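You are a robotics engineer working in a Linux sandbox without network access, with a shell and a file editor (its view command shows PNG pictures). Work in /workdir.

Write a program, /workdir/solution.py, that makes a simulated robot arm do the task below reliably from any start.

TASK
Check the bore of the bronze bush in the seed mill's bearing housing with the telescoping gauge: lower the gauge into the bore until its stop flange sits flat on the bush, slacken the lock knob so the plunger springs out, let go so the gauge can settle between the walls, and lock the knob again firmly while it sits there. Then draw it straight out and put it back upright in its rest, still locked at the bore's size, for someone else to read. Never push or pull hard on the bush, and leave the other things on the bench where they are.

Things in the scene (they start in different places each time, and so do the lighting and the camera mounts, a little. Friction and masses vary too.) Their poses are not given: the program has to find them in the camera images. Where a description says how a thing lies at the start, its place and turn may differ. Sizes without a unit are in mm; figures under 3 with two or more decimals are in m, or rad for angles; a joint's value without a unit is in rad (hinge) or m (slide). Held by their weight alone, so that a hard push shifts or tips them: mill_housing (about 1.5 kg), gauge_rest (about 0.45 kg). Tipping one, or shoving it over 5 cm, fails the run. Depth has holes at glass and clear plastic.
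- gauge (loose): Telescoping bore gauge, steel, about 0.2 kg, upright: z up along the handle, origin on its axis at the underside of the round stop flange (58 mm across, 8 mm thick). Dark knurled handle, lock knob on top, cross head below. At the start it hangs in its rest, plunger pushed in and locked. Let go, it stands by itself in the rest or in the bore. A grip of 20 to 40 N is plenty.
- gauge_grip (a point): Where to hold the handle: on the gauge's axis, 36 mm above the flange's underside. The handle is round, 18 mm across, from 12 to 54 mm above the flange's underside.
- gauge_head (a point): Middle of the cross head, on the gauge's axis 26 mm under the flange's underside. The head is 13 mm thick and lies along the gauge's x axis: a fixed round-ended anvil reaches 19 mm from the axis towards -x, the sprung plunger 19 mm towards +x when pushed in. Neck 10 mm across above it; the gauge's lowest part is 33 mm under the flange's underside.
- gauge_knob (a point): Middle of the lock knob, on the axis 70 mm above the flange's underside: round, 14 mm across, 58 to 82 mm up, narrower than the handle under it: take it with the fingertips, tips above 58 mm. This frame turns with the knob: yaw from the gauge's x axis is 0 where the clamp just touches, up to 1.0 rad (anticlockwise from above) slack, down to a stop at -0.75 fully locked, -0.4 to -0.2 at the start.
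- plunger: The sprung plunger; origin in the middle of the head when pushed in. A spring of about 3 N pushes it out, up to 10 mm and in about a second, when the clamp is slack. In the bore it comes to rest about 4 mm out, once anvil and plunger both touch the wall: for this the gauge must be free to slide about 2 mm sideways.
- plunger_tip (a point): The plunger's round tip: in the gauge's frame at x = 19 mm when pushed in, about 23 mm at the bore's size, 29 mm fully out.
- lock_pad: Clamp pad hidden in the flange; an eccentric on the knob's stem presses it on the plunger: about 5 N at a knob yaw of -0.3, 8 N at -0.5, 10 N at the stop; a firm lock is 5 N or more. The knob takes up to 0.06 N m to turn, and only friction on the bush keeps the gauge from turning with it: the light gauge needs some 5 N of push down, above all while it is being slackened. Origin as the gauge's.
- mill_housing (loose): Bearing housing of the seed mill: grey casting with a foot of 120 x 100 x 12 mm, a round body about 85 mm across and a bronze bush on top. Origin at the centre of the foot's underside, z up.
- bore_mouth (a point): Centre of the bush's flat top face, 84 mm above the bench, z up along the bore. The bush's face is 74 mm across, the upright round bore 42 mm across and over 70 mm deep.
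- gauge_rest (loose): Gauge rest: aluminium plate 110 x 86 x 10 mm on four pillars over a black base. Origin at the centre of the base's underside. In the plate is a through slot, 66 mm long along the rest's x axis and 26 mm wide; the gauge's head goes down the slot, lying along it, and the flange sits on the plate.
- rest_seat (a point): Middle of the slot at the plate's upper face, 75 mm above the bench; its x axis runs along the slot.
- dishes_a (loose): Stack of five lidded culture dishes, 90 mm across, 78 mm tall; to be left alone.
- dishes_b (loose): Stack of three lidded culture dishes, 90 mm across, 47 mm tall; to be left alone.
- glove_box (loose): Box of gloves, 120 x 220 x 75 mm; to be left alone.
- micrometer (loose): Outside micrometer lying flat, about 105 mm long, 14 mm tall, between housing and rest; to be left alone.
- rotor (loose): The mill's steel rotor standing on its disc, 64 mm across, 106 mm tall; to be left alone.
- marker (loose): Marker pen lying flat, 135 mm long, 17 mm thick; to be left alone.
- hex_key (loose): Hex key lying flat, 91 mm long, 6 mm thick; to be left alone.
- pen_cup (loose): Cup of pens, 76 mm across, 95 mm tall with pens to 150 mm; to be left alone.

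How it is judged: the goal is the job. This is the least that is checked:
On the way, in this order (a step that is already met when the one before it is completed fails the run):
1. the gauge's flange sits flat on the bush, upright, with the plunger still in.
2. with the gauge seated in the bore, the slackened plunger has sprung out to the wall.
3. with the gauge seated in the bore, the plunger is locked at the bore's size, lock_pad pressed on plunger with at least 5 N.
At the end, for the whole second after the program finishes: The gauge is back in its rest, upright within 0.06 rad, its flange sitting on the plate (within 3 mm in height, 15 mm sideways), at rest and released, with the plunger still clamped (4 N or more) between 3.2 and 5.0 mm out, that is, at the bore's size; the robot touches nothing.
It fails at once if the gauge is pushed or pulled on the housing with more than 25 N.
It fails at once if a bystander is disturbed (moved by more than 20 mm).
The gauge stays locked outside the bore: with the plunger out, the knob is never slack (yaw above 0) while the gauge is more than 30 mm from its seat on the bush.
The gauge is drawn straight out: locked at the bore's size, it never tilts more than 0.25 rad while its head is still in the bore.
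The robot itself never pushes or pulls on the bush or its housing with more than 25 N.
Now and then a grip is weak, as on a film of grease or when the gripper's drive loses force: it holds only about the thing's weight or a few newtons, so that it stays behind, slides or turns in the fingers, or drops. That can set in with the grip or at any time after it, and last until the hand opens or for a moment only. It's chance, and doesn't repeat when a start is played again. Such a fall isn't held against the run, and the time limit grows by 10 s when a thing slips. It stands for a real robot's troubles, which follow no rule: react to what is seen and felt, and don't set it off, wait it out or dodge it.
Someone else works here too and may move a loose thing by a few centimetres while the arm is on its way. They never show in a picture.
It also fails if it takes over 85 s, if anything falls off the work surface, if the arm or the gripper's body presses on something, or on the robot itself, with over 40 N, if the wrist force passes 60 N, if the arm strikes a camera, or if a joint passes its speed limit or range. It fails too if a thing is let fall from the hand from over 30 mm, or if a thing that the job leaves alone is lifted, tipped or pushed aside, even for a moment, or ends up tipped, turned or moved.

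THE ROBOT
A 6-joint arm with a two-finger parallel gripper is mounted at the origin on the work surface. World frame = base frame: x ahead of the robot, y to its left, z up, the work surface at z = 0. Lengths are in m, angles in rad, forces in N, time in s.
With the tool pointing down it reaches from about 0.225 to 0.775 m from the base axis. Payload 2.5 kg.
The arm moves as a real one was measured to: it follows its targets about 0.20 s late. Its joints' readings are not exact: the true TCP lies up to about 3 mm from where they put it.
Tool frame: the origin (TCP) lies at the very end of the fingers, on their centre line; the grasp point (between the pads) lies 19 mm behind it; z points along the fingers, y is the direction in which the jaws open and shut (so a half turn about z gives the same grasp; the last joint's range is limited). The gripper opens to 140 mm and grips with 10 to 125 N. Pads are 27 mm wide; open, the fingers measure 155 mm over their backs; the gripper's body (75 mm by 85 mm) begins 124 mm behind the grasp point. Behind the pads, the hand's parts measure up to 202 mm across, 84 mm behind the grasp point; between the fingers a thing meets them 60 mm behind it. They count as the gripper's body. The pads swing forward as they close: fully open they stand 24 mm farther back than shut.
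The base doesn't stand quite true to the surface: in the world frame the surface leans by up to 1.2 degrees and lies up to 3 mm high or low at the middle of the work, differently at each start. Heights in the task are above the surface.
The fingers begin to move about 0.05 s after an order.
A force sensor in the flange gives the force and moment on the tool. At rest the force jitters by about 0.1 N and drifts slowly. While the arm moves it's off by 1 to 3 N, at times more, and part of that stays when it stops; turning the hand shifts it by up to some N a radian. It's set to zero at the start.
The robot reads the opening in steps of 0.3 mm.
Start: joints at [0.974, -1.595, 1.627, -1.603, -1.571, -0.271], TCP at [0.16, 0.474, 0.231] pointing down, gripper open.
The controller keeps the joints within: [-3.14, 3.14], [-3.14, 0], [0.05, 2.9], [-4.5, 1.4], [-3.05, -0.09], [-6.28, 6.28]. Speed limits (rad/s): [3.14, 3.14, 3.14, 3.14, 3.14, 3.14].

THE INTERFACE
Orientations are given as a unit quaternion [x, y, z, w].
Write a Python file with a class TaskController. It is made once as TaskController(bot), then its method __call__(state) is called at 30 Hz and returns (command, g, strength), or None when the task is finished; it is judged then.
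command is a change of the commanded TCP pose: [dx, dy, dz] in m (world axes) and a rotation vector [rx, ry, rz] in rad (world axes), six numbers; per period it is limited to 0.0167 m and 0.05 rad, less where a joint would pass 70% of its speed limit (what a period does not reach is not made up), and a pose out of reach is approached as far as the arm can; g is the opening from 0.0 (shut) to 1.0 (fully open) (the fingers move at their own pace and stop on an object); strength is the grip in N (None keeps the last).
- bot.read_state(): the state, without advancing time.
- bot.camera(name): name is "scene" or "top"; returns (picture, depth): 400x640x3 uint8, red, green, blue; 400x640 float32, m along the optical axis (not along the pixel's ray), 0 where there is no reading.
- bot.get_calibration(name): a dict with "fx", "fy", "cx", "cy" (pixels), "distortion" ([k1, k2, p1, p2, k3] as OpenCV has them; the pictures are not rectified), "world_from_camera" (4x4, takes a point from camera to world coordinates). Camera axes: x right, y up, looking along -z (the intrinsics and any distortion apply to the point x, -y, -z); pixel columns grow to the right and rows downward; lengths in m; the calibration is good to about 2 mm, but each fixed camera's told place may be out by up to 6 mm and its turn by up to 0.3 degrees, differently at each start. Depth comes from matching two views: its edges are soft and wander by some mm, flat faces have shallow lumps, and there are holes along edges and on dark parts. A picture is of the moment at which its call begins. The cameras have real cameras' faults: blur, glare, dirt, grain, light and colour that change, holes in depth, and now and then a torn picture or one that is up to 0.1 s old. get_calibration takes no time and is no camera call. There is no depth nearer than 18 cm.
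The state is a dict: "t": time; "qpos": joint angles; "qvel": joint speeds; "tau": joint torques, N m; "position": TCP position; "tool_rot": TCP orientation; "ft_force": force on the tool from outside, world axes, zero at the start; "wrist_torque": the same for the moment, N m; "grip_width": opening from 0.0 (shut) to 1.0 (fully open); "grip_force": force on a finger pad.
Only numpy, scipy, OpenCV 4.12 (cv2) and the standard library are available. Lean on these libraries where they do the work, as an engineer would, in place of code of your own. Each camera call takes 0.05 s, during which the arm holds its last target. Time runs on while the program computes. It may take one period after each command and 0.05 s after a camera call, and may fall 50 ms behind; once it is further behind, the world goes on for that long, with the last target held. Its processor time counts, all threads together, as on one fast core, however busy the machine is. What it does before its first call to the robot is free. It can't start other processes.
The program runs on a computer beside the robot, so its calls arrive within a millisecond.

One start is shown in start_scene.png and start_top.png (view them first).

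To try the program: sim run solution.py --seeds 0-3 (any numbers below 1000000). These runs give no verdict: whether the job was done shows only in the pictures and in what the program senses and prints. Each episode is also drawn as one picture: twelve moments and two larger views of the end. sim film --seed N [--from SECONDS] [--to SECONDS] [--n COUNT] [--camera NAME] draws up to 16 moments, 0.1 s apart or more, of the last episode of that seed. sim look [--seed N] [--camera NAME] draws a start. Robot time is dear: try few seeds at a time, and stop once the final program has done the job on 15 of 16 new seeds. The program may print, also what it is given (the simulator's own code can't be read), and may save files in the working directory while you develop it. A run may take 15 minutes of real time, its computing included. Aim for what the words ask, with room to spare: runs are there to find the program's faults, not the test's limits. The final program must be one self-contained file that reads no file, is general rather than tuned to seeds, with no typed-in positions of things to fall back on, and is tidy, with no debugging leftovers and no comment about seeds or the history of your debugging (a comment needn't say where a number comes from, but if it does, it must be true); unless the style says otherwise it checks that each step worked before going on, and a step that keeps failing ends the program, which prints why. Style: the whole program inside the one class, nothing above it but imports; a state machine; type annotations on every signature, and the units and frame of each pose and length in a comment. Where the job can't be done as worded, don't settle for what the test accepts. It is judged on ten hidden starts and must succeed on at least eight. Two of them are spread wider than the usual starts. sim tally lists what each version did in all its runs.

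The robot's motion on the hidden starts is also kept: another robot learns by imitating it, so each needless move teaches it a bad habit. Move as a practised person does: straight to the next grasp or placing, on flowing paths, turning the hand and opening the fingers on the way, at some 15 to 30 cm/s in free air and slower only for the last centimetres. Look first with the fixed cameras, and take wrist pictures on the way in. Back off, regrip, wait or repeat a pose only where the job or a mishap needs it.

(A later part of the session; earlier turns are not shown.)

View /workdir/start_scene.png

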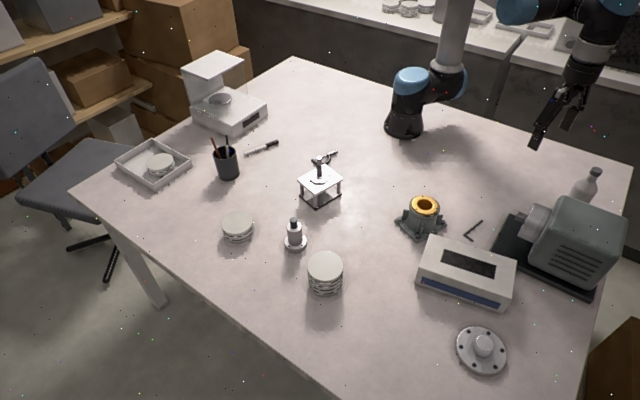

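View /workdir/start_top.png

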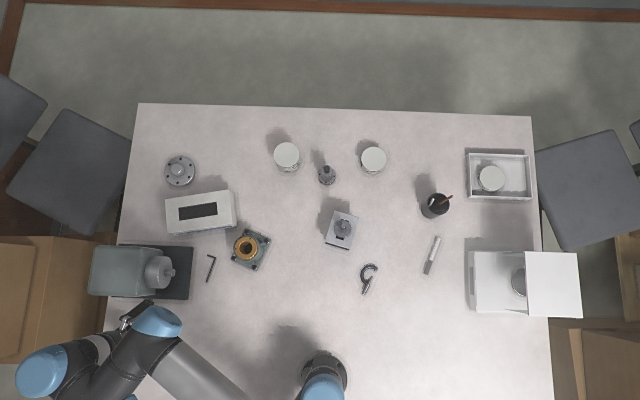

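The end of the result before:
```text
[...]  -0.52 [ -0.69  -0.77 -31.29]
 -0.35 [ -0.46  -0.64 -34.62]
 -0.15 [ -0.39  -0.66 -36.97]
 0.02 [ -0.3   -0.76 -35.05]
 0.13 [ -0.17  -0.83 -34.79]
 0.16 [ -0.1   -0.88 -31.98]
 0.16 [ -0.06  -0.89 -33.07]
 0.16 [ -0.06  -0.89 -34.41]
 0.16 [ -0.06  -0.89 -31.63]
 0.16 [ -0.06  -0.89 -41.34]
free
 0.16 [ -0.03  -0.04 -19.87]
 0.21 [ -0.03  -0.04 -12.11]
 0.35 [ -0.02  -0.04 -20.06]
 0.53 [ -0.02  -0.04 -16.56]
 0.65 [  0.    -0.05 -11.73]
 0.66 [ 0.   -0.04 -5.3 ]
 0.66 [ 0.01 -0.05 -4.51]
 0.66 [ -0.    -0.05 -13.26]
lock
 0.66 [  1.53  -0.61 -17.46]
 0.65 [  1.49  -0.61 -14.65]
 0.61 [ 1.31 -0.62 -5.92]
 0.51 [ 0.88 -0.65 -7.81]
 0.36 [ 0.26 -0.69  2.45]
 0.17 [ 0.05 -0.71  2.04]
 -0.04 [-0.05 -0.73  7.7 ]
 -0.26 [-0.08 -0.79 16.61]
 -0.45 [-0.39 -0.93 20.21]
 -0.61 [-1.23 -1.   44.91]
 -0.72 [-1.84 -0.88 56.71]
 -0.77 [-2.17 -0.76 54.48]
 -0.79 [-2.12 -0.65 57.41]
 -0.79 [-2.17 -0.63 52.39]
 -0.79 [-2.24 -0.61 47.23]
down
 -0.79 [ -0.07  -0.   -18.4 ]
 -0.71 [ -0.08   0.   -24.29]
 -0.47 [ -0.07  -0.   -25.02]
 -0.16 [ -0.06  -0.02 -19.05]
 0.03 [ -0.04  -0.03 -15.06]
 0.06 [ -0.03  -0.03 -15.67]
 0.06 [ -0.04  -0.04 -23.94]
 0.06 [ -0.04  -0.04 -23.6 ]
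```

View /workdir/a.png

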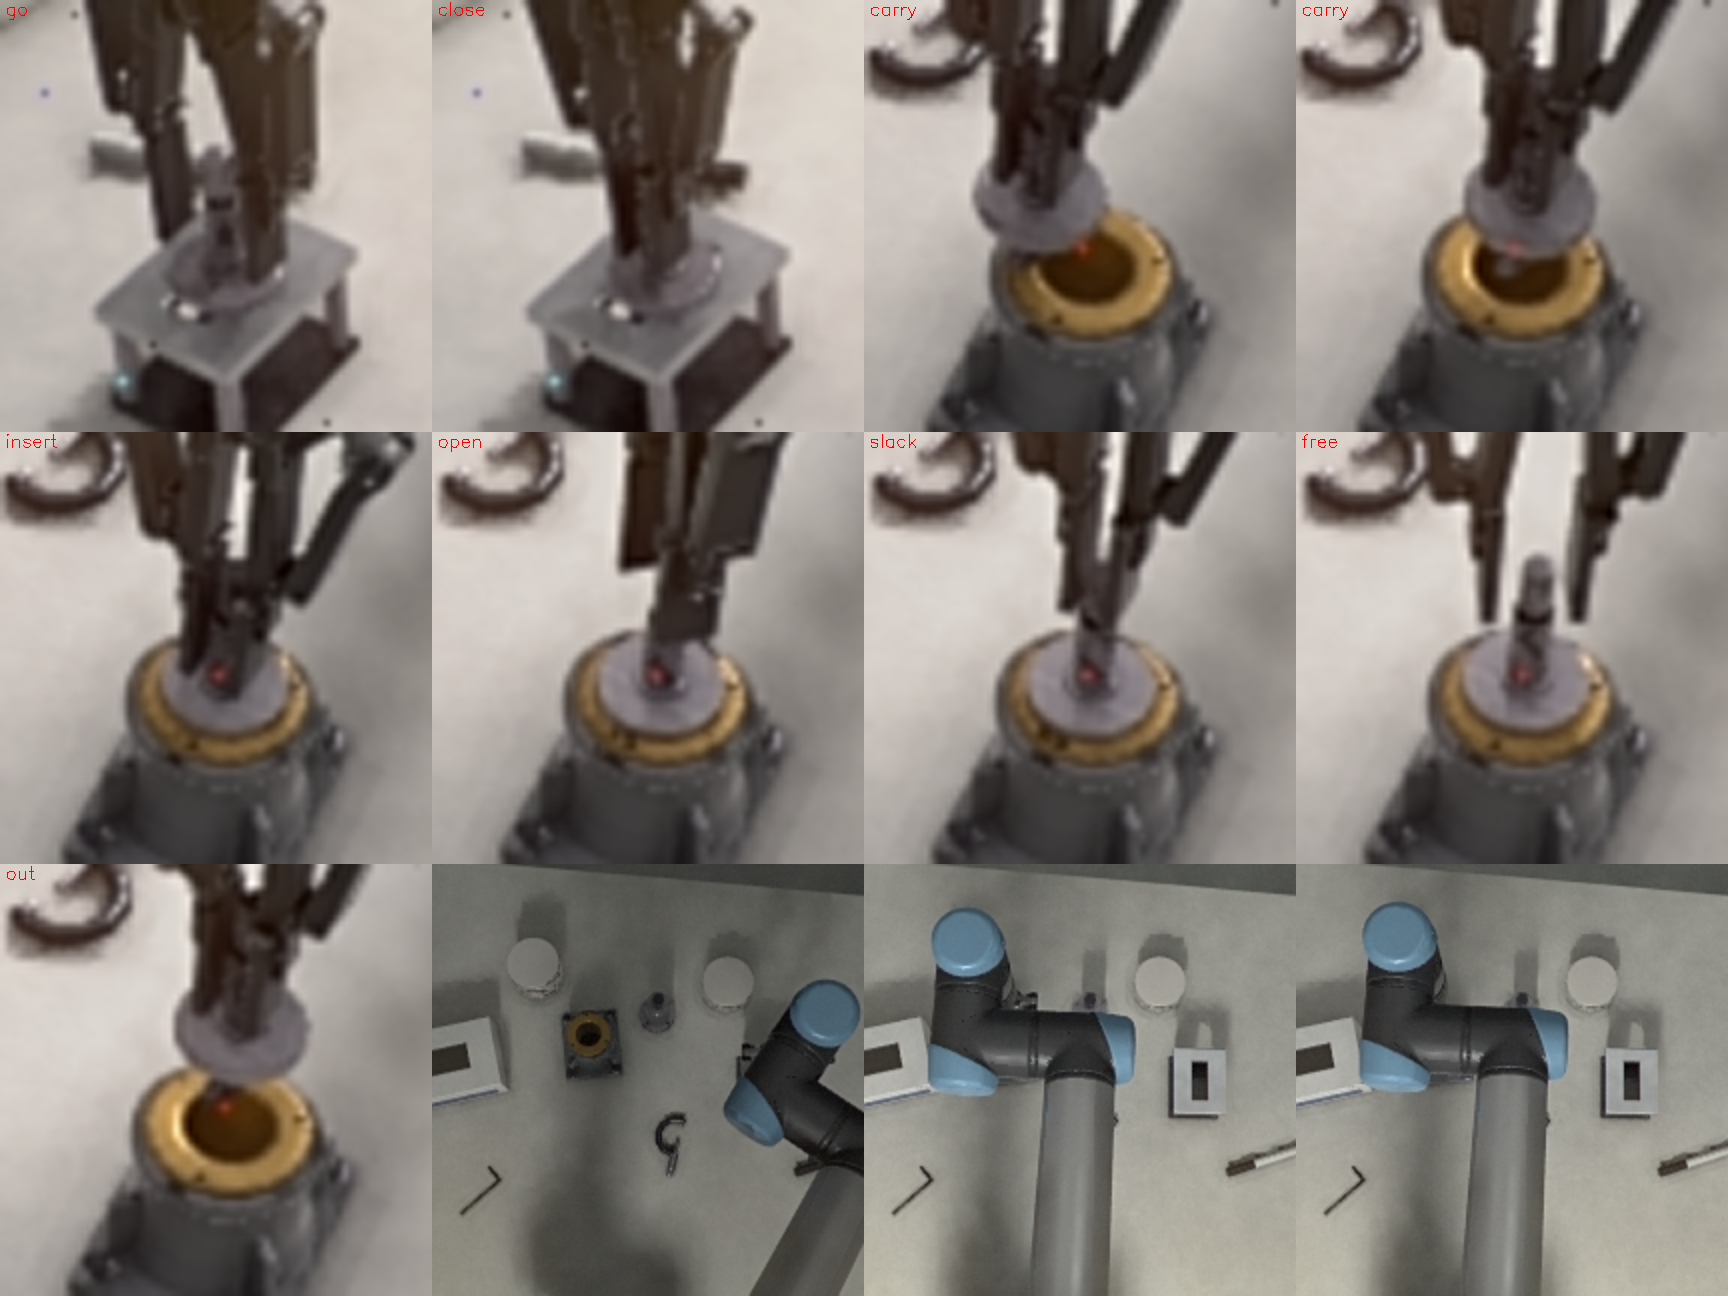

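```bash
cd /workdir; cat > solution.py <<'E'
from collections import Counter, deque
from collections.abc import Callable, Generator
from dataclasses import dataclass
from typing import Any

import cv2
import numpy as np
from numpy.typing import ArrayLike
from scipy.spatial.transform import Rotation


class TaskController:
    """Sets the telescoping gauge to the bush's bore and puts it back in its rest.

    A state machine: each `_state_*` method is a generator that yields once per
    control period and returns the name of the next state.

    Units are m, rad, N, N m and s throughout. Frames:
      world  the robot's base frame.
      bench  the world frame leaned to fit the bench: x, y along the surface, h above
             it. A hand pose is the TCP's [x, y, h, yaw], fingers square to the
             bench, jaws moving at right angles to the heading `yaw`.
      seen   the bench frame as one camera has it (the scene camera unless said
             otherwise). It is some mm off; touch and sight of the held gauge tell
             by how much.
    """

    PERIOD = 1 / 30  # s
    LAG = 0.2  # s by which the arm follows its target
    MAX_VISITS = 5  # entries into one state before the job is given up

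    # Heights, m, bench frame.
    REST_H = 0.075
    BUSH_H = 0.084
    CARRY_H = 0.21  # of the TCP, with the gauge's head above everything on the way
    CLEAR_H = 0.195  # of the empty hand's TCP, above the knob

    # The gauge, m; levels along its axis, upwards from the flange's underside.
    HANDLE_LEVEL = 0.018  # of the fingertips on the handle
    KNOB_LEVEL = 0.064  # of the fingertips on the knob
    FLANGE_TOP = 0.008
    HEAD_DEPTH = 0.033  # of the lowest part, below the flange
    HANDLE_DIA = 0.018
    KNOB_DIA = 0.014

    # Knob yaw, rad, gauge frame.
    KNOB_START = -0.3
    KNOB_SLACK = 0.45
    KNOB_LOCKED = -0.75

    FULL_OPENING = 0.14  # m
    GRIP = 35.0  # N
    PUSH = 10.0  # N down on the knob while it is turned
    LEVER = 0.26  # m from the wrist sensor down to the gauge
    SPEED = 0.3  # m/s, peak in free air
    TOUCH_SPEED = 0.008  # m/s where the gauge may land on something
    TURN_SPEED = 1.1  # rad/s, peak
    CELL = 0.003  # m per cell of a plan view

    @dataclass
    class Camera:
        """A fixed camera and its latest picture."""

        name: str
        matrix: np.ndarray  # intrinsics, pixels
        distortion: np.ndarray
        axes: np.ndarray  # OpenCV's camera axes as columns, world frame
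        eye: np.ndarray  # m, world frame
        picture: np.ndarray
        depth: np.ndarray  # m along the optical axis
        plane: np.ndarray  # the bench as z = plane @ [x, y, 1], m, world frame

    @dataclass
    class Stroke:
        """A smooth change of the hand pose; overlapping strokes add up to a curve."""

        change: np.ndarray  # [x, y, h, yaw], m and rad, bench frame
        duration: float  # s
        elapsed: float  # s, negative until it begins
        share: float = 0.0  # of the change made so far

    def __init__(self, bot: Any) -> None:
        cv2.setNumThreads(1)
        self.bot = bot
        self.readings: deque[dict[str, Any]] = deque(maxlen=30)
        self.visits: Counter[str] = Counter()
        self.state = "survey"
        self.steps = self._state_survey()
        self.trouble = ""

        self.scene: TaskController.Camera | None = None
        self.plane = np.zeros(3)  # the bench as z = plane @ [x, y, 1], m, world frame
        self.bush = np.zeros(2)  # [x, y], m, seen frame
        self.rest = np.zeros(3)  # [x, y, yaw of the slot], m and rad, seen frame
        self.gauge = np.zeros(2)  # [x, y] where it last stood, m, seen frame
        self.shift = np.zeros(2)  # [x, y] from the seen frame to the bench frame, m
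        self.rest_shift = np.zeros(2)  # the same, as felt at the rest
        self.doubt = np.eye(2)  # covariance of the gauge's [x, y], m^2, bench frame
        self.head_yaw = 0.0  # heading of the gauge's head, rad, bench frame
        self.hold = self.HANDLE_LEVEL  # m from the flange's underside up to the TCP
        self.seat_h = self.BUSH_H  # the bush's face as felt, m, bench frame
        self.knob = self.KNOB_START  # reckoned knob yaw, rad, gauge frame
        self.sized = False  # locked at the bore's size

        self.pose: np.ndarray | None = None  # wanted hand pose, m and rad, bench frame
        self.strokes: list[TaskController.Stroke] = []
        self.opening = self.FULL_OPENING  # wanted, m
        self.tare = np.zeros(6)  # force and moment on the free hand, N and N m, world
        start = bot.read_state()
        self.sent_position = np.array(start["position"])  # m, world frame
        self.sent_rotation = Rotation.from_quat(start["tool_rot"])  # world frame

    def __call__(self, state: dict[str, Any]) -> tuple[np.ndarray, float, float] | None:
        self.readings.append(state)
        while self.state not in ("done", "failed"):
            try:
                next(self.steps)
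                return self._command(), self.opening / self.FULL_OPENING, self.GRIP
            except StopIteration as end:
                self._enter(end.value)
        return None

    def _enter(self, state: str) -> None:
        self.visits[state] += 1
        if state == "failed" or self.visits[state] > self.MAX_VISITS:
            print(f"Giving up after '{self.state}': {self.trouble}.")
            state = "failed"
        elif state == "done":
            print("The gauge is back in its rest, locked at the bore's size.")
        else:
            self.steps = getattr(self, f"_state_{state}")()
        self.state = state

    def _setback(self, trouble: str, next_state: str) -> str:
        self.trouble = trouble
        print(f"{self.readings[-1]['t']:.1f} s, {self.state}: {trouble}")
        return next_state

    # ------------------------------------------------------------------ states

    def _state_survey(self) -> Generator[None, None, str]:
        """Find bench, bush, rest and gauge with both cameras."""
        cameras = self.scene, top = [self._open_camera(name) for name in ("scene", "top")]
        middle, half = (0.48, 0.0), (0.34, 0.56)  # the arm's reach ahead, m, bench frame
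        bush, rest = self._spot_bush(cameras, middle, half), self._spot_rest(cameras, middle, half)
        if bush is not None and rest is not None:
            bush, rest = self._find_bush(self.scene, bush), self._find_rest(self.scene, rest)
        gauge = None if rest is None else self._find_gauge(rest, self.REST_H)
        if bush is None or gauge is None:
            yield from self._wait(0.2)
            return self._setback("cannot see both the bush and the gauge in its rest", "survey")
        self.bush, self.rest, self.gauge = bush, rest, gauge

        # The cameras err independently, so the truth is likeliest midway between them.
        pairs = (bush, self._find_bush(top, bush)), (rest, self._find_rest(top, rest))
        gaps = [(other - own)[:2] for own, other in pairs if other is not None]
        if gaps:
            self.shift = np.clip(np.mean(gaps, axis=0) / 2, -0.01, 0.01)
        # The bench's height is nearer to zero than the cameras can tell.
        self.plane = (self.scene.plane + top.plane) / 2
        self.plane[2] -= 0.7 * self.plane @ [*middle, 1]
        self.pose = self._hand()
        return "reach"

    def _state_reach(self) -> Generator[None, None, str]:
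        """Bring the open fingers down around the handle of the gauge in its rest."""
        self.opening = 0.07
        yaw = self._nearest_yaw(self.rest[2], self.pose[3])
        self._go([*self.gauge + self.shift, self.CLEAR_H, yaw])
        for time_left in (1.1, 0.55):
            yield from self._until(time_left)
            rest = self._look_again(self._find_rest, self.rest)
            if rest is not self.rest:
                gauge = None if rest is None else self._look_for_gauge(rest, self.REST_H)
                if gauge is None:
                    return self._setback("lost sight of the gauge in its rest", "reach")
                self.rest, self.gauge = rest, gauge
                yaw = self._nearest_yaw(rest[2], yaw)
                self._go([*gauge + self.shift, self.CLEAR_H, yaw])
        self.head_yaw = yaw
        self.doubt = np.eye(2) * 0.004**2
        self._go_height(self.REST_H + self.HANDLE_LEVEL, 1.1, self._time_left() - 0.4)
        yield from self._until(0.1)
        self.opening = 0.046
        yield from self._arrive()
        return "take"

    def _state_take(self) -> Generator[None, None, str]:
        """Grip the handle and lift the head out through the middle of the slot."""
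        if not (yield from self._grip(self.HANDLE_DIA)):
            return self._setback("no firm grip on the handle", "recover")
        self.shift = self.rest_shift = self._goal()[:2] - self.gauge
        self.hold = self.HANDLE_LEVEL
        across = self._heading(self.head_yaw + np.pi / 2)
        self._move([*across * (across @ (self.rest[:2] - self.gauge)), 0, 0], 0.3)
        self._go_height(self.CARRY_H, 1.1)
        if not (yield from self._lift_clear(self.REST_H)):
            return self._setback("the gauge slipped as it was lifted", "recover")
        return "carry"

    def _state_carry(self) -> Generator[None, None, str]:
        """Bring the head over the bore and line it up by sight."""
        self._go([*self.bush + self.shift, self._goal()[2], self.head_yaw])
        for time_left in (1.0, 0.55):
            yield from self._until(time_left)
            bush = self._look_again(self._find_bush, self.bush)
            if bush is None:
                return self._setback("lost sight of the bush", "carry")
            self._follow_bush(bush)
        if not self._check_hold():
            return self._setback("the gauge fell on the way to the bush", "recover")
        self._go_height(self._hover_height(self.BUSH_H), 0.75, self._time_left() - 0.5)
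        yield from self._arrive()

        bush = self._look_again(self._find_bush, self.bush)
        if bush is None or not self._check_hold():
            return self._setback("lost the bush or the gauge above the bore", "carry")
        hand = self._hand()
        flange = self._fit_flange(hand[:2] - self.shift, hand[2] - self.hold)
        self.shift = self.shift + 0.7 * (hand[:2] - flange - self.shift)
        self.bush = bush
        self._go([*bush + self.shift, *self._goal()[2:]])
        yield from self._until(0.4)
        return "seat"

    def _state_seat(self) -> Generator[None, None, str]:
        """Lower the gauge into the bore until its flange sits on the bush."""
        gap = yield from self._set_down(self.BUSH_H)
        if not self._holding():
            return self._setback("the gauge slipped out above the bore", "recover")
        if gap > 0.015:
            self._go_height(self._hover_height(self.BUSH_H), 0.5)
            yield from self._arrive()
            return self._setback("the head landed beside the bore", "carry")
        self.seat_h = self.BUSH_H + (gap if abs(gap) < 0.004 else 0.0)
        yield from self._release(0.036)
        # Turned on the way up, the jaws can feel where the gauge stands along its head.
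        self._go([*self._goal()[:2], self.seat_h + self.KNOB_LEVEL, self.head_yaw + 0.6])
        yield from self._until(0.0)
        gauge = self._look_for_gauge(self.bush, self.BUSH_H)
        if gauge is None:
            return self._setback("the gauge does not stand on the bush", "recover")
        self.gauge = gauge
        return "slacken"

    def _state_slacken(self) -> Generator[None, None, str]:
        """Centre the gauge by its knob, slacken the knob and let the gauge settle."""
        yield from self._arrive()
        torques = None
        if (yield from self._grip(self.KNOB_DIA)):
            across = self._heading(self.head_yaw + np.pi / 2)
            self._move([*across * (across @ (self.bush - self.gauge)), 0, 0], 0.3)
            self.gauge = self.bush
            torques = yield from self._turn_knob(self.KNOB_SLACK)
        yield from self._release(0.028, self.seat_h + self.KNOB_LEVEL)
        if torques is None:
            return self._setback("the fingers slipped on the knob", "slacken")
        yield from self._wait(0.5)
        return "lock"

    def _state_lock(self) -> Generator[None, None, str]:
        """Lock the knob without shifting the gauge; it must run free, then tighten."""
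        yield from self._arrive()
        torques = None
        if (yield from self._grip(self.KNOB_DIA)):
            torques = yield from self._turn_knob(self.KNOB_LOCKED)
        yield from self._release(0.03, self.seat_h + self.KNOB_LEVEL)
        if torques is None:
            return self._setback("the fingers slipped on the knob", "lock")
        self.sized = True
        self.shift = self._goal()[:2] - self.bush
        return "draw"

    def _state_draw(self) -> Generator[None, None, str]:
        """Take the handle and draw the gauge out along the bore's axis."""
        self._go_height(self.seat_h + self.HANDLE_LEVEL, 0.6)
        yield from self._arrive()
        if not (yield from self._grip(self.HANDLE_DIA)):
            return self._setback("no firm grip on the handle", "recover")
        self.hold = self.HANDLE_LEVEL
        self._move([0, 0, self.HEAD_DEPTH, 0], 1.0)
        self._go_height(self.CARRY_H, 1.0, 0.55)
        if not (yield from self._lift_clear(self.seat_h)):
            return self._setback("the gauge slipped or stuck as it was drawn", "recover")
        return "bring_back"

    def _state_bring_back(self) -> Generator[None, None, str]:
        """Bring the head over the slot, lying along it."""
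        self._follow_rest(self.rest)
        for time_left in (1.0, 0.55):
            yield from self._until(time_left)
            rest = self._look_again(self._find_rest, self.rest)
            if rest is None:
                return self._setback("lost sight of the rest", "bring_back")
            self._follow_rest(rest)
        if not self._check_hold():
            return self._setback("the gauge fell on the way to the rest", "recover")
        self._go_height(self._hover_height(self.REST_H), 0.8, self._time_left() - 0.5)
        yield from self._arrive()
        return "put_back"

    def _state_put_back(self) -> Generator[None, None, str]:
        """Seat the flange on the plate, let go and see that the gauge stands there."""
        gap = yield from self._set_down(self.REST_H)
        if self._holding() and gap > 0.015:
            self._go_height(self._hover_height(self.REST_H), 0.5)
            yield from self._arrive()
            # The gauge may have turned with its knob: try headings on either side.
            tries = self.visits["put_back"]
            self.head_yaw += 0.4 * tries * (-1) ** tries
            return self._setback("the head does not go down the slot", "bring_back")
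        yield from self._release(0.06)
        self._go_height(self.CLEAR_H, 0.8)
        yield from self._arrive()
        if self._look_for_gauge(self.rest, self.REST_H) is None:
            return self._setback("the gauge does not stand in its rest", "recover")
        return "done"

    def _state_recover(self) -> Generator[None, None, str]:
        yield
        return "failed"

    # ---------------------------------------------------------------- handling

    def _grip(self, diameter: float) -> Generator[None, None, bool]:
        """Close on a round part (diameter in m) without shoving it; True if held firmly.

        The opening at which the first pad touches tells how far the part stands off
        the hand's middle, and the hand moves over before it squeezes.
        """
        jaws = self._heading(self.pose[3] + np.pi / 2)
        while self._width() > diameter and self.opening > 0:
            self.opening -= 0.022 * self.PERIOD
            self.tare = self._wrench(4, skip=1)
            yield
            if self.readings[-1]["grip_force"] > 0.002 or abs(self._side_force() @ jaws) > 0.25:
                break
        offset = max(self._width() - diameter, 0.0) / 2  # m along the jaws
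        if offset > 0.0002:
            self.opening = self._width()
            yield
            offset *= -np.sign(self._side_force(2) @ jaws)
        gain = self.doubt @ jaws / (jaws @ self.doubt @ jaws + 0.0002**2)
        self.doubt = self.doubt - np.outer(gain, jaws @ self.doubt)
        if abs(offset) > 0.0002:
            self._move([*gain * offset, 0, 0], 0.2)
            yield from self._wait(self.LAG + 0.1)
        for self.opening in np.linspace(self.opening, diameter - 0.003, 5):
            yield
        self.opening = 0.0
        yield from self._wait(0.2)
        return abs(self._width() - diameter + 0.002) < 0.002 and self._squeezing()

    def _release(self, opening: float, height: float | None = None) -> Generator[None, None, None]:
        """Open to `opening` (m), centred on the gauge, at `height` (m, bench frame)."""
        hand = self._hand()
        self.opening = opening
        self.doubt = self.doubt + np.eye(2) * 0.0004**2
        yield from self._wait(0.1)
        self._move([*hand[:2] - self.pose[:2], 0, 0], 0.1)
        self._go_height(hand[2] if height is None else height, 0.1)
        yield from self._until(0.0)

    def _lift_clear(self, surface: float) -> Generator[None, None, bool]:
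        """Watch the lift off `surface` (m, bench frame); False if the gauge slips or sticks."""
        while self.pose[2] < surface + self.hold + 0.07:
            self._give_way(0.0008)
            if self._width() < self.KNOB_DIA or not self._squeezing() or self._load()[2] < -12:
                self.strokes.clear()
                self.pose[2] = self._hand()[2]
                return False
            yield
        return True

    def _set_down(self, surface: float) -> Generator[None, None, float]:
        """Lower the gauge until it bears, giving way to edges that guide its head.

        Returns the flange's height (m) above `surface` (m, bench frame).
        """
        self.tare = self._wrench(3)
        slow, fast = self.TOUCH_SPEED, 0.03  # m/s
        gaps = [0.004, 0.009, 0.023, 0.027, 0.036, 0.041]  # m; slow as head and flange arrive
        while self._holding():
            gap = self.pose[2] - self.hold - surface
            side = np.linalg.norm(self._side_force())
            push = self._load()[2]
            if push > 4.0 or gap < -0.016:
                break
            speed = np.interp(gap, gaps, [slow, fast, fast, slow, slow, fast])
            self.pose[2] -= speed * np.interp(side, [0.5, 3.0], [1.0, 0.2]) * self.PERIOD
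            self._give_way(0.0016)
            yield
        self.pose[2] = self._hand()[2]
        yield from self._wait(self.LAG)
        return self.pose[2] - self.hold - surface

    def _turn_knob(self, yaw: float) -> Generator[None, None, np.ndarray | None]:
        """Turn the held knob to `yaw` (rad, gauge frame), pressing the gauge on the bush.

        Returns rows of [knob yaw, resisting torque in N m], or None if the grip is weak:
        fingers that cannot keep up the push cannot turn the knob either.
        """
        lowest = self.pose[2] - 0.003  # m, bench frame
        yield from self._until(0.1)
        while self._load(2)[2] < 0.75 * self.PUSH:
            if self.pose[2] < lowest:
                return None
            self._press()
            yield
        turn = yaw - self.knob
        knob_from_hand = self.knob - self._hand()[3]
        duration = max(1.5 * abs(turn) / self.TURN_SPEED, 0.5)
        self._move([0, 0, 0, turn], duration)
        torques = []
        for _ in self._wait(duration + self.LAG):
            if self._load()[2] < 0.45 * self.PUSH or self.pose[2] < lowest or not self._squeezing():
                self.strokes.clear()
                return None
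            self.knob = knob_from_hand + self._hand()[3]
            torque = self._lean().inv().apply(self._load()[3:])[2]
            torques.append([self.knob, -np.sign(turn) * torque])
            self._press()
            yield
        return np.array(torques)

    def _press(self) -> None:
        """One period of pushing down with PUSH and with no force sideways."""
        self.pose[2] -= 0.0002 * (self.PUSH - self._load()[2]) * self.PERIOD
        self._give_way(0.0008)

    def _give_way(self, mobility: float) -> None:
        """One period of yielding to the sideways force, at `mobility` m/s per N."""
        force = self._side_force()
        excess = np.clip(force - np.clip(force, -0.2, 0.2), -4.0, 4.0)
        self.pose[:2] += mobility * excess * self.PERIOD

    def _follow_bush(self, bush: np.ndarray) -> None:
        """Steer the held gauge over `bush` ([x, y], m, seen frame)."""
        self.bush = bush
        self._go([*bush + self.shift, *self._goal()[2:]])

    def _follow_rest(self, rest: np.ndarray) -> None:
        """Steer the held gauge over the slot of `rest` ([x, y, yaw], m and rad, seen frame)."""
        self.rest = rest
        across = self._heading(rest[2] + np.pi / 2)
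        shift = self.shift + across * (across @ (self.rest_shift - self.shift))
        turn = self._nearest_yaw(rest[2], self.head_yaw) - self.head_yaw
        self.head_yaw += turn
        self._go([*rest[:2] + shift, self._goal()[2], self._goal()[3] + turn])

    def _hover_height(self, surface: float) -> float:
        """TCP height with the head just clear of `surface`; both m, bench frame."""
        return surface + self.hold + self.HEAD_DEPTH + 0.012

    # ------------------------------------------------------------------ motion

    def _command(self) -> np.ndarray:
        """Advance the strokes; returns the TCP target's change, m and rad, world frame."""
        if self.pose is None:
            return np.zeros(6)
        for stroke in self.strokes:
            stroke.elapsed += self.PERIOD
            phase = np.clip(stroke.elapsed / stroke.duration, 0.0, 1.0)
            share = phase * phase * (3 - 2 * phase)
            self.pose += (share - stroke.share) * stroke.change
            stroke.share = share
        self.strokes = [stroke for stroke in self.strokes if stroke.share < 1]
        position = self._to_world(self.plane, self.pose[:3])
        rotation = self._lean() * Rotation.from_euler("xz", [np.pi, self.pose[3]])
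        step, turn = position - self.sent_position, (rotation * self.sent_rotation.inv()).as_rotvec()
        step /= max(1.0, np.linalg.norm(step) / 0.016)
        turn /= max(1.0, np.linalg.norm(turn) / 0.048)
        self.sent_position = self.sent_position + step
        self.sent_rotation = Rotation.from_rotvec(turn) * self.sent_rotation
        return np.r_[step, turn]

    def _move(self, change: ArrayLike, duration: float, delay: float = 0.0) -> None:
        """Add a stroke: `change` is [x, y, h, yaw], m and rad, bench frame; times in s."""
        self.strokes.append(self.Stroke(np.array(change, float), duration, -max(delay, 0.0)))

    def _go(self, pose: ArrayLike) -> None:
        """Bend the path so that it ends at a hand pose (m and rad, bench frame)."""
        change = np.array(pose) - self._goal()
        way, turn = np.linalg.norm(change[:3]), abs(change[3])
        if way + turn > 1e-6:
            cruise = 1.5 * max(way / self.SPEED, turn / self.TURN_SPEED)
            self._move(change, max(cruise, 0.3 + 2 * np.sqrt(way)))

    def _go_height(self, height: float, duration: float, delay: float = 0.0) -> None:
        """Bend the path so that it ends at `height` (m, bench frame); times in s."""
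        self._move([0, 0, height - self._goal()[2], 0], duration, delay)

    def _goal(self) -> np.ndarray:
        """The hand pose at the end of all strokes, m and rad, bench frame."""
        return self.pose + sum((1 - stroke.share) * stroke.change for stroke in self.strokes)

    def _time_left(self) -> float:
        return max((stroke.duration - stroke.elapsed for stroke in self.strokes), default=0.0)

    def _until(self, time_left: float) -> Generator[None, None, None]:
        while self._time_left() > time_left:
            yield

    def _wait(self, seconds: float) -> Generator[None, None, None]:
        for _ in range(round(seconds / self.PERIOD)):
            yield

    def _arrive(self) -> Generator[None, None, None]:
        """Finish the strokes and let the arm catch up with its target."""
        yield from self._until(0.0)
        for _ in self._wait(3 * self.LAG):
            if np.all(np.abs(self._hand() - self.pose) < [0.0004, 0.0004, 0.0005, 0.01]):
                return
            yield

    # ------------------------------------------------------- frames and senses

    @staticmethod
    def _heading(yaw: float) -> np.ndarray:
        return np.array([np.cos(yaw), np.sin(yaw)])

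    @staticmethod
    def _nearest_yaw(yaw: float, near: float) -> float:
        """`yaw` plus as many half turns as bring it nearest to `near` (rad)."""
        return near + (yaw - near + np.pi / 2) % np.pi - np.pi / 2

    @staticmethod
    def _to_world(plane: np.ndarray, points: ArrayLike) -> np.ndarray:
        """Points [x, y, h] over the bench `plane` as world points, m."""
        a, b, c = plane
        return np.asarray(points) @ np.array([[1, 0, a], [0, 1, b], [-a, -b, 1]]) + [0, 0, c]

    def _lean(self) -> Rotation:
        """The bench frame's axes in the world frame."""
        return Rotation.from_rotvec([self.plane[1], -self.plane[0], 0])

    def _hand(self) -> np.ndarray:
        """The measured hand pose, m and rad, bench frame."""
        reading, unlean = self.readings[-1], self._lean().inv()
        x_axis = (unlean * Rotation.from_quat(reading["tool_rot"])).apply([1, 0, 0])
        yaw = np.arctan2(x_axis[1], x_axis[0])
        if self.pose is not None:
            yaw = self._nearest_yaw(yaw, self.pose[3])
        origin = self._to_world(self.plane, np.zeros(3))
        axes = self._to_world(self.plane, np.eye(3)) - origin
        return np.r_[np.linalg.solve(axes.T, reading["position"] - origin), yaw]

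    def _width(self) -> float:
        """The measured opening, m."""
        return self.readings[-1]["grip_width"] * self.FULL_OPENING

    def _holding(self) -> bool:
        return self._width() > self.KNOB_DIA / 2

    def _squeezing(self) -> bool:
        return self.readings[-1]["grip_force"] > self.GRIP / 2

    def _wrench(self, count: int, skip: int = 0) -> np.ndarray:
        """Mean force and moment (world axes) of `count` readings before the last `skip`."""
        recent = list(reversed(self.readings))[skip:skip + count]
        return np.mean([np.r_[each["ft_force"], each["wrist_torque"]] for each in recent], axis=0)

    def _load(self, count: int = 1) -> np.ndarray:
        """Force and moment since the last tare, N and N m, world axes."""
        return self._wrench(count) - self.tare

    def _side_force(self, count: int = 1) -> np.ndarray:
        """[x, y] force on the fingers, N, world axes, from the much steadier moment."""
        moment = self._load(count)[3:]
        return np.array([-moment[1], moment[0]]) / self.LEVER

    # ------------------------------------------------------------------ vision

    def _open_camera(self, name: str) -> Camera:
        """Take a picture and fit the bench's plane to its depth."""
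        told = self.bot.get_calibration(name)
        matrix = np.array([[told["fx"], 0, told["cx"]], [0, told["fy"], told["cy"]], [0, 0, 1]])
        distortion, mount = np.array(told["distortion"]), np.array(told["world_from_camera"])
        axes, eye = mount[:3, :3] * [1, -1, -1], mount[:3, 3]
        picture, depth = self.bot.camera(name)
        rows, columns = np.mgrid[:depth.shape[0]:3, :depth.shape[1]:3].reshape(2, -1)
        rays = cv2.undistortPoints(np.c_[columns, rows].astype(float), matrix, distortion)[:, 0]
        points = (np.c_[rays, np.ones(len(rays))] * depth[rows, columns, None]) @ axes.T + eye
        points = points[np.all(np.abs(points - [0.45, 0, 0]) < [0.35, 0.5, 0.03], axis=1)]
        design, on_bench = np.c_[points[:, :2], np.ones(len(points))], np.ones(len(points), bool)
        for band in (0.01, 0.006, 0.004, 0.004):  # m
            plane = np.linalg.lstsq(design[on_bench], points[on_bench, 2], rcond=None)[0]
            on_bench = np.abs(design @ plane - points[:, 2]) < band
        return self.Camera(name, matrix, distortion, axes, eye, picture, depth, plane)

    def _snap(self) -> None:
        self.scene.picture, self.scene.depth = self.bot.camera(self.scene.name)

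    def _look_again(
        self, find: Callable[[Camera, np.ndarray], np.ndarray | None], known: np.ndarray
    ) -> np.ndarray | None:
        """`known` (m and rad, seen frame) itself if the thing is still there, its new
        pose if two pictures agree on one, else None."""
        previous = None
        for _ in range(4):
            self._snap()
            found = find(self.scene, known)
            if found is None:
                continue
            tolerance = [0.003, 0.003, 0.08][:len(known)]
            if np.all(np.abs(found - known) < tolerance):
                return known
            if previous is not None and np.all(np.abs(found - previous) < tolerance):
                return (found + previous) / 2
            previous = found
        return None

    def _look_for_gauge(self, near: np.ndarray, surface: float) -> np.ndarray | None:
        """`_find_gauge` on fresh pictures, until two agree."""
        found: list[np.ndarray] = []
        for _ in range(4):
            self._snap()
            gauge = self._find_gauge(near, surface)
            if gauge is not None:
                for other in found:
                    if np.linalg.norm(gauge - other) < 0.002:
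                        return (gauge + other) / 2
                found.append(gauge)
        return None

    def _check_hold(self) -> bool:
        return self._holding()

    def _in_camera(self, camera: Camera, points: ArrayLike) -> np.ndarray:
        """Points of the camera's seen frame in its OpenCV axes, m."""
        return (self._to_world(camera.plane, points) - camera.eye) @ camera.axes

    def _project(self, camera: Camera, points: np.ndarray) -> np.ndarray:
        """Pixels [column, row] of points (m) of the camera's seen frame."""
        local, zero = self._in_camera(camera, points).reshape(-1, 3), np.zeros(3)
        pixels = cv2.projectPoints(local, zero, zero, camera.matrix, camera.distortion)[0]
        return pixels.reshape(*points.shape[:-1], 2)

    def _plan_view(
        self, camera: Camera, middle: ArrayLike, half: ArrayLike, height: float
    ) -> tuple[np.ndarray, np.ndarray, np.ndarray]:
        """Resample the picture on a level grid at `height`, `half` each way from `middle`.

        Returns each cell's [x, y], its colour, and how far above the grid the surface
        seen through it lies (NaN without depth). All in m, the camera's seen frame.
        """
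        counts = np.round(np.broadcast_to(half, 2) / self.CELL).astype(int)
        corner = np.array(middle[:2]) - counts * self.CELL
        rows, columns = np.indices(2 * counts + 1)
        anchors = np.r_[corner, height] + self.CELL * np.array([[0, 0, 0], [1, 0, 0], [0, 1, 0]])
        origin, next_row, next_column = self._in_camera(camera, anchors)
        homography = np.c_[next_column - origin, next_row - origin, origin]
        maps = cv2.initUndistortRectifyMap(
            camera.matrix, camera.distortion, np.linalg.inv(homography), np.eye(3),
            rows.shape[::-1], cv2.CV_32FC1)
        colour = cv2.remap(camera.picture, *maps, cv2.INTER_LINEAR).astype(np.float32)
        depth = cv2.remap(camera.depth, *maps, cv2.INTER_NEAREST)
        grid_depth = homography[2, 0] * columns + homography[2, 1] * rows + homography[2, 2]
        rise = np.where(depth > 0, (1 - depth / grid_depth) * (camera.eye[2] - height), np.nan)
        return corner + self.CELL * np.dstack([rows, columns]), colour, rise

    @staticmethod
    def _match(
        evidence: np.ndarray, inside: np.ndarray, outside: np.ndarray
    ) -> tuple[float, tuple[int, int]]:
        """The best contrast of `evidence` between two masks, and the cell that has it."""
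        kernel = inside / inside.sum() - outside / outside.sum()
        contrast = cv2.filter2D(evidence.astype(np.float32), -1, kernel.astype(np.float32),
                                borderType=cv2.BORDER_CONSTANT)
        _, score, _, (column, row) = cv2.minMaxLoc(contrast)
        return score, (row, column)

    def _spot_bush(
        self, cameras: list[Camera], middle: ArrayLike, half: ArrayLike
    ) -> np.ndarray | None:
        """Rough [x, y] of a bronze ring at the bush's height; all in m, seen frame."""
        evidence = []
        for camera in cameras:
            cells, colour, rise = self._plan_view(camera, middle, half, self.BUSH_H)
            yellowness = colour @ [1, 1, -2] / (colour.sum(axis=2) + 30)
            evidence.append(np.where(np.abs(rise) > 0.03, 0, yellowness - np.median(yellowness)))
        radius = np.hypot(*np.mgrid[-16:17, -16:17]) * self.CELL
        ring, around = np.abs(radius - 0.029) < 0.007, np.abs(radius - 0.0435) < 0.0045
        score, cell = self._match(np.mean(evidence, axis=0), ring, around)
        return cells[cell] if score > 0.05 else None

    def _spot_rest(
        self, cameras: list[Camera], middle: ArrayLike, half: ArrayLike
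    ) -> np.ndarray | None:
        """Rough [x, y, yaw] of a plate of the rest's size and height; m and rad, seen frame."""
        evidence = []
        for camera in cameras:
            cells, _, rise = self._plan_view(camera, middle, half, self.REST_H)
            evidence.append(0.5 * (np.abs(rise) < 0.012) - 0.5 * (rise < -0.02))
        level = np.mean(evidence, axis=0)
        offsets = np.dstack(np.mgrid[-28:29, -28:29]) * self.CELL
        matches = []
        for yaw in np.arange(-np.pi / 2, np.pi / 2, np.pi / 24):
            beyond = np.maximum(np.abs(offsets @ self._heading(yaw)) - 0.055,
                                np.abs(offsets @ self._heading(yaw + np.pi / 2)) - 0.043)
            rim, around = np.abs(beyond + 0.0075) < 0.0075, np.abs(beyond - 0.009) < 0.006
            matches.append((*self._match(level, rim, around), yaw))
        score, cell, yaw = max(matches)
        return np.r_[cells[cell], yaw] if score > 0.4 else None

    def _find_bush(self, camera: Camera, near: np.ndarray) -> np.ndarray | None:
        """[x, y] of the bore's mouth, sought around `near`; m, the camera's seen frame."""
        rough = self._spot_bush([camera], near, 0.13)
        if rough is None:
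            return None
        edges = [self._circle(rough, 0.037, self.BUSH_H, 24),
                 self._circle(rough, 0.021, self.BUSH_H, 16)]
        return self._fit_edges(camera, edges, rough, [0.0015, 0.0015])

    def _find_rest(self, camera: Camera, near: np.ndarray) -> np.ndarray | None:
        """[x, y, yaw] of the slot, sought around `near`; m and rad, the camera's seen frame."""
        rough = self._spot_rest([camera], near, 0.15)
        if rough is None:
            return None
        rough[2] = self._nearest_yaw(rough[2], near[2])
        corners = cv2.boxPoints((tuple(rough[:2]), (0.11, 0.086), np.degrees(rough[2])))
        edges = []
        for start, end in zip(corners, np.roll(corners, 1, axis=0)):
            middle = (start + end) / 2
            facing = (middle - rough[:2]) @ (camera.eye[:2] - middle) > 0
            # A side that faces the camera also shows the plate's lower edge and the base's.
            for height in (self.REST_H, self.REST_H - 0.01, 0.0) if facing else (self.REST_H,):
                edges.append(self._line([*start, height], [*end, height], 6))
        return self._fit_edges(camera, edges, rough, [0.002, 0.002, 0.035])

    def _find_gauge(self, near: np.ndarray, surface: float) -> np.ndarray | None:
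        """[x, y] of the gauge if it stands upright about `near`, its flange at the height
        `surface`; all in m, seen frame."""
        place = near[:2]
        side = self._towards_camera(place)[::-1] * [-1, 1]
        for step in (0.002, 0.0007):
            edges = self._flange_edges(place, surface)
            for radius, low, high, count in ((0.009, 0.012, 0.054, 4), (0.007, 0.058, 0.082, 3)):
                for flank in (place + radius * side, place - radius * side):
                    edges.append(self._line([*flank, surface + low], [*flank, surface + high], count))
            place = self._fit_edges(self.scene, edges, place, [step, step])
        rise = self._plan_view(self.scene, place, 0.009, surface + 0.04)[2]
        return place if np.sum(np.abs(rise) < 0.02) >= max(np.sum(rise < -0.02), 3) else None

    def _fit_flange(self, near: np.ndarray, height: float) -> np.ndarray:
        """[x, y] of the held gauge's flange, its underside at `height`; m, seen frame."""
        return self._fit_edges(self.scene, self._flange_edges(near, height), near, [0.0012, 0.0012])

    def _flange_edges(self, place: np.ndarray, height: float) -> list[np.ndarray]:
        """The visible rim of a flange at `place`, its underside at `height`; m, seen frame."""
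        upper, lower = (self._circle(place, 0.029, h, 20) for h in (height + self.FLANGE_TOP, height))
        forward = (upper.mean(axis=1)[:, :2] - place) @ self._towards_camera(place)
        return [upper[forward > -0.022], lower[forward > 0]]

    def _towards_camera(self, place: np.ndarray) -> np.ndarray:
        """Level unit vector from `place` ([x, y], m, seen frame) to the scene camera."""
        way = self.scene.eye[:2] - place
        return way / np.linalg.norm(way)

    @staticmethod
    def _line(start: ArrayLike, end: ArrayLike, count: int) -> np.ndarray:
        """A line as `count` segments, each a pair of points; m, seen frame."""
        points = np.linspace(start, end, count + 1)
        return np.stack([points[:-1], points[1:]], axis=1)

    @staticmethod
    def _circle(centre: np.ndarray, radius: float, height: float, count: int) -> np.ndarray:
        """A level circle as `count` segments, each a pair of points; m, seen frame."""
        angles = np.linspace(0, 2 * np.pi, count + 1)
        radius *= 1 + (np.pi / count) ** 2 / 3  # so that the chords straddle the circle
        points = [*centre[:2], height] + radius * np.c_[np.cos(angles), np.sin(angles), 0 * angles]
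        return np.stack([points[:-1], points[1:]], axis=1)

    def _fit_edges(
        self, camera: Camera, edges: list[np.ndarray], pose: np.ndarray, steps: ArrayLike
    ) -> np.ndarray:
        """Move a model's `edges`, drawn at `pose`, onto the picture's; returns the new pose.

        `pose` is [x, y] or [x, y, yaw], m and rad, the camera's seen frame. The search
        covers about four `steps` (same units) each way, from coarse to fine.
        """
        segments, free, zoom = np.concatenate(edges), len(pose), 3
        points = np.linspace(segments[:, 0], segments[:, 1], 9, axis=1)[:, 1::2]
        pixels = self._project(camera, points)
        along = pixels[:, -1] - pixels[:, 0]
        normals = along[:, ::-1] * [1, -1] / np.linalg.norm(along, axis=1, keepdims=True)
        straddle = 0.7 * zoom * np.repeat(normals, 4, axis=0)
        points, pixels = points.reshape(-1, 3), pixels.reshape(-1, 2)
        motions = [*np.eye(3)[:2], np.cross([0, 0, 1], points - [*pose[:2], 0])][:free]
        flow = np.array([self._project(camera, points + 1e-3 * m) - pixels for m in motions]) / 1e-3

        size = np.ptp(pixels, axis=0).astype(int) // 2 * 2 + 25
        corner = np.floor(pixels.min(axis=0)) - 12
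        patch = cv2.getRectSubPix(camera.picture, size.tolist(), (corner + size // 2).tolist())
        patch = cv2.resize(np.sqrt(patch, dtype=np.float32), None, fx=zoom, fy=zoom,
                           interpolation=cv2.INTER_LANCZOS4)
        best = np.zeros(free)
        for span, scale in ((3, 1.0), (2, 0.35), (2, 0.12)):
            grid = np.indices([2 * span + 1] * free).reshape(free, -1).T - span
            trials = best + scale * grid * steps
            at = (pixels - corner + np.tensordot(trials, flow, 1) + 0.5) * zoom - 0.5
            left, right = (cv2.remap(patch, side.astype(np.float32), None, cv2.INTER_LINEAR)
                           for side in (at + straddle, at - straddle))
            contrast = (left - right).reshape(len(trials), -1, 4, 3).mean(axis=2)
            best = trials[np.argmax(np.sum(np.linalg.norm(contrast, axis=2) ** 0.7, axis=1))]
        return pose + best
E
cat > wrap.txt <<'E'


import pickle, copy, time
Base=TaskController
class TaskController(Base):
    PROBE_BORE=False; MEASURE=True
    def __init__(s,bot):
        super().__init__(bot);s.log=[];s.pics=[];s.meas=False;s.tq=[];s.id=None
        np.set_printoptions(precision=1,suppress=True,linewidth=200)
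    def save(s):
        s.id=s.id or '%.5f_%d'%(s.bot.get_calibration('top')['world_from_camera'][0,3],time.time()%10000)
        pickle.dump((s.log,s.pics,s.tq),open('/workdir/data/r_%s.pkl'%s.id,'wb'));print('saved',s.id)
    def __call__(s,st):
        r=super().__call__(st)
        if s.pose is not None: s.log.append(dict(st,tag=s.state,cp=s.sent_position.copy(),pose=s.pose.copy(),w=s.opening,tare=s.tare.copy()))
        if r is None or (st['t']>83 and not s.id): s.save()
        return r
    def _snap(s):
        super()._snap()
        s.pics.append(dict(cam=dict(vars(s.scene)),tag=s.state,t=s.readings[-1]['t'],hand=s._hand(),**{k:copy.copy(getattr(s,k)) for k in('bush','rest','gauge','shift','hold')}))
    def _enter(s,n):
        if s.state=='survey': print('bush',s.bush*1e3,'rest',s.rest*1e3,'g-r',(s.gauge-s.rest[:2])*1e3,'shift',s.shift*1e3)
        if s.state in('take','carry','lock'): print(s.state,'%.1f'%s.readings[-1]['t'],'shift',s.shift*1e3,end='; ')
        if s.state=='seat': print('seated g-b',(s.gauge-s.bush)*1e3,'across %.1f'%((s.gauge-s.bush)@s._heading(s.head_yaw+np.pi/2)*1e3))
        if n=='done' and not s.meas:
            print('DONE at %.1f'%s.readings[-1]['t'])
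            if s.MEASURE: s.meas=True;n='measure'
        super()._enter(n)
    def _turn_knob(s,y):
        p=s.pose.copy();r=yield from super()._turn_knob(y)
        if r is not None and len(r):
            s.tq.append(r);print('torque',[int(1e3*r[m,1].mean()) if (m:=abs(r[:,0]-k)<.075).any() else None for k in np.arange(.4,-.81,-.15)],'moved',(s.pose-p)[:3]*1e3)
        return r
    def probe(s,u,fast,lim):
        p0=s.pose.copy();E=[]
        for sg in(1,-1):
            s._move(p0+np.r_[u*sg*fast,0,0]-s.pose,.6);yield from s._wait(1.);D=[]
            while abs(s.pose-p0).max()<lim:
                f=-s._side_force()@u*sg;D.append((f,(s._hand()-p0)[:2]@u))
                if f>.7:break
                s.pose[:2]+=sg*u*.0025/30;yield
            D=np.array(D);D=D[np.flatnonzero(np.r_[True,D[1:,0]<.12])[-1]:];E.append(D[0,1])
        s._move(p0-s.pose,.5);yield from s._wait(.7)
        return np.array(E)
    def _set_down(s,surf):
        p=s._goal();n=len(s.log);g=yield from super()._set_down(surf)
        print('set gap %.1f'%(g*1e3),'gave',(s.pose-p)[:2]*1e3,'peak %.1f'%max([0]+[l['ft_force'][2]-s.tare[2] for l in s.log[n:]]),'hold %.1f'%(s.hold*1e3))
        if s.PROBE_BORE and s.state=='seat' and g<.01:
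            s.pose[2]+=.002;yield from s._wait(.4);p0=s.pose.copy();c=[]
            for a,f,l in((0,0,.007),(np.pi/2,.003,.012)):
                u=s._heading(s.head_yaw+a);E=yield from s.probe(u,f,l);s._move([*u*E.mean(),0,0],.3);yield from s._wait(.5);c.append(E*1e3)
            print('TRUE g-b',(p0-s.pose)[:2]*1e3,c);s._move(p0-s.pose,.3);yield from s._wait(.5);s._move([0,0,-.002,0],.4);yield from s._wait(.7)
        return g
    def _state_measure(s):
        s._go_height(s.REST_H+s.HANDLE_LEVEL,.9);s.opening=.034;yield from s._arrive()
        yield from s._grip(.018);s._move([0,0,.021,0],.6);yield from s._wait(1.1);s.tare=s._wrench(6)
        E=yield from s.probe(s._heading(s.rest[2]),.006,.022)
        print('PLUNGER %.2f'%(28-(E[0]-E[1])*1e3),E*1e3)
        s._move([0,0,-.0205,0],.8);yield from s._wait(1.1);s.opening=.06;yield from s._wait(.3)
        return 'done'
E
cat > mk.sh <<'E'
cat solution.py wrap.txt > dev.py; for a in "$@"; do echo "TaskController.$a" >> dev.py; done
E
sh mk.sh PROBE_BORE=True; time sim run dev.py --seeds 0-2
```

```text
seed 0: ran (40.9 s, 0.22 s of it while the program computed)
  peaks (forces smoothed over 0.04 s; joint_speed as a share of its limit): {'wrist_N': 10.89, 'joint_speed': 0.34}
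  printed:
    bush [604.2  86.7] rest [ 510.3 -216.7  226.8] g-r [2.  3.3] shift [ 3.6 -0.9]
    take 7.6 shift [2.7 2.9]; carry 9.9 shift [ 5.3 -0.4]; set gap 0.2 gave [-0.  0.] peak 8.7 hold 18.0
    TRUE g-b [-0.9  2.3] [array([ 1.7, -1. ]), array([ 3.9, -8.7])]
    seated g-b [-1.   2.2] across 2.4
    torque [0, 9, 12, 8, 20, 10, None, None, None] moved [-2.8 -2.  -0.9]
    torque [16, 26, 12, 15, 10, -4, -11, -31, -46] moved [-1.9 -1.4 -2.5]
    lock 37.2 shift [ 7.4 -1.5]; 39.5 s, draw: the gauge slipped or stuck as it was drawn
    Giving up after 'recover': the gauge slipped or stuck as it was drawn.
    saved 0.32830_8794
seed 1: ran (67.88 s, 0.25 s of it while the program computed)
  peaks (forces smoothed over 0.04 s; joint_speed as a share of its limit): {'wrist_N': 10.19, 'joint_speed': 0.34}
  printed:
    bush [ 565.7 -255.7] rest [587.1 253.  344. ] g-r [3.2 3.9] shift [-3.7  3.9]
    take 5.9 shift [-5.9  9.9]; carry 9.2 shift [-2.7  6.6]; set gap 31.6 gave [-0.1 -0.2] peak 5.0 hold 18.0
    11.3 s, seat: the head landed beside the bore
    seated g-b [ 24.6 512.6] across 474.3
    carry 12.3 shift [0.6 4. ]; set gap 32.2 gave [-0.  0.] peak 6.4 hold 18.0
    14.4 s, seat: the head landed beside the bore
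    seated g-b [ 24.6 512.6] across 474.3
    carry 15.3 shift [-0.7  0.7]; set gap 2.4 gave [-1.  -0.8] peak 9.4 hold 18.0
    TRUE g-b [-0.1  3.9] [array([ 0.1, -2.5]), array([  3.4, -10.8])]
    seated g-b [-3.6 -1.8] across -0.5
    torque [58, 50, 33, 28, 22, 7, None, None, None] moved [-3.4 -0.7 -1.1]
    torque [22, 50, 55, 75, 89, 102, 85, 96, 103] moved [-0.7 -1.9 -2.9]
    lock 43.1 shift [1.  0.3]; set gap 32.7 gave [0. 0.] peak 7.2 hold 18.0
    51.4 s, put_back: the head does not go down the slot
    set gap 32.6 gave [-0. -0.] peak 8.1 hold 18.0
    54.4 s, put_back: the head does not go down the slot
    set gap 32.9 gave [0. 0.] peak 7.8 hold 18.0
    57.9 s, put_back: the head does not go down the slot
    set gap 32.7 gave [-0. -0.] peak 8.3 hold 18.0
    62.0 s, put_back: the head does not go down the slot
    set gap 32.8 gave [ 0. -0.] peak 7.9 hold 18.0
    66.5 s, put_back: the head does not go down the slot
    Giving up after 'put_back': the head does not go down the slot.
    saved 0.33099_8838
seed 2: ran (61.46 s, 0.24 s of it while the program computed)
  peaks (forces smoothed over 0.04 s; joint_speed as a share of its limit): {'wrist_N': 10.4, 'joint_speed': 0.38}; upsets: ['mill_housing was moved 19 mm at 9.2 s']
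  printed:
    bush [481.   85.2] rest [ 647.1 -120.2 -454.6] g-r [-1.8 -3. ] shift [ 3.  -2.9]
    take 7.8 shift [ 3.8 -1.3]; carry 10.1 shift [ 1.8 -4.6]; set gap -0.7 gave [-0.3 -0. ] peak 11.5 hold 18.0
    TRUE g-b [3.1 4. ] [array([1.9, 0.1]), array([12.6, -2.7])]
    seated g-b [3.8 4.3] across -5.6
    torque [33, 26, 29, 26, 15, -1, None, None, None] moved [-3.2 -4.4 -0.8]
    torque [5, 21, 20, 32, 32, 43, 50, 47, 38] moved [-3.5  1.9 -1.6]
    lock 37.0 shift [-1.8 -7.6]; set gap 0.4 gave [-0.3 -0.8] peak 7.6 hold 18.0
    DONE at 46.9
    PLUNGER 3.96 [ 12.6 -11.5]
    The gauge is back in its rest, locked at the bore's size.
    saved 0.31741_8815
seed 0 drawn, picture: /workdir/pics/film_12_0.png
seed 1 drawn, picture: /workdir/pics/film_12_1.png
seed 2 drawn, picture: /workdir/pics/film_12_2.png
3 run

real	1m38.703s
user	0m0.023s
sys	0m0.011s
```

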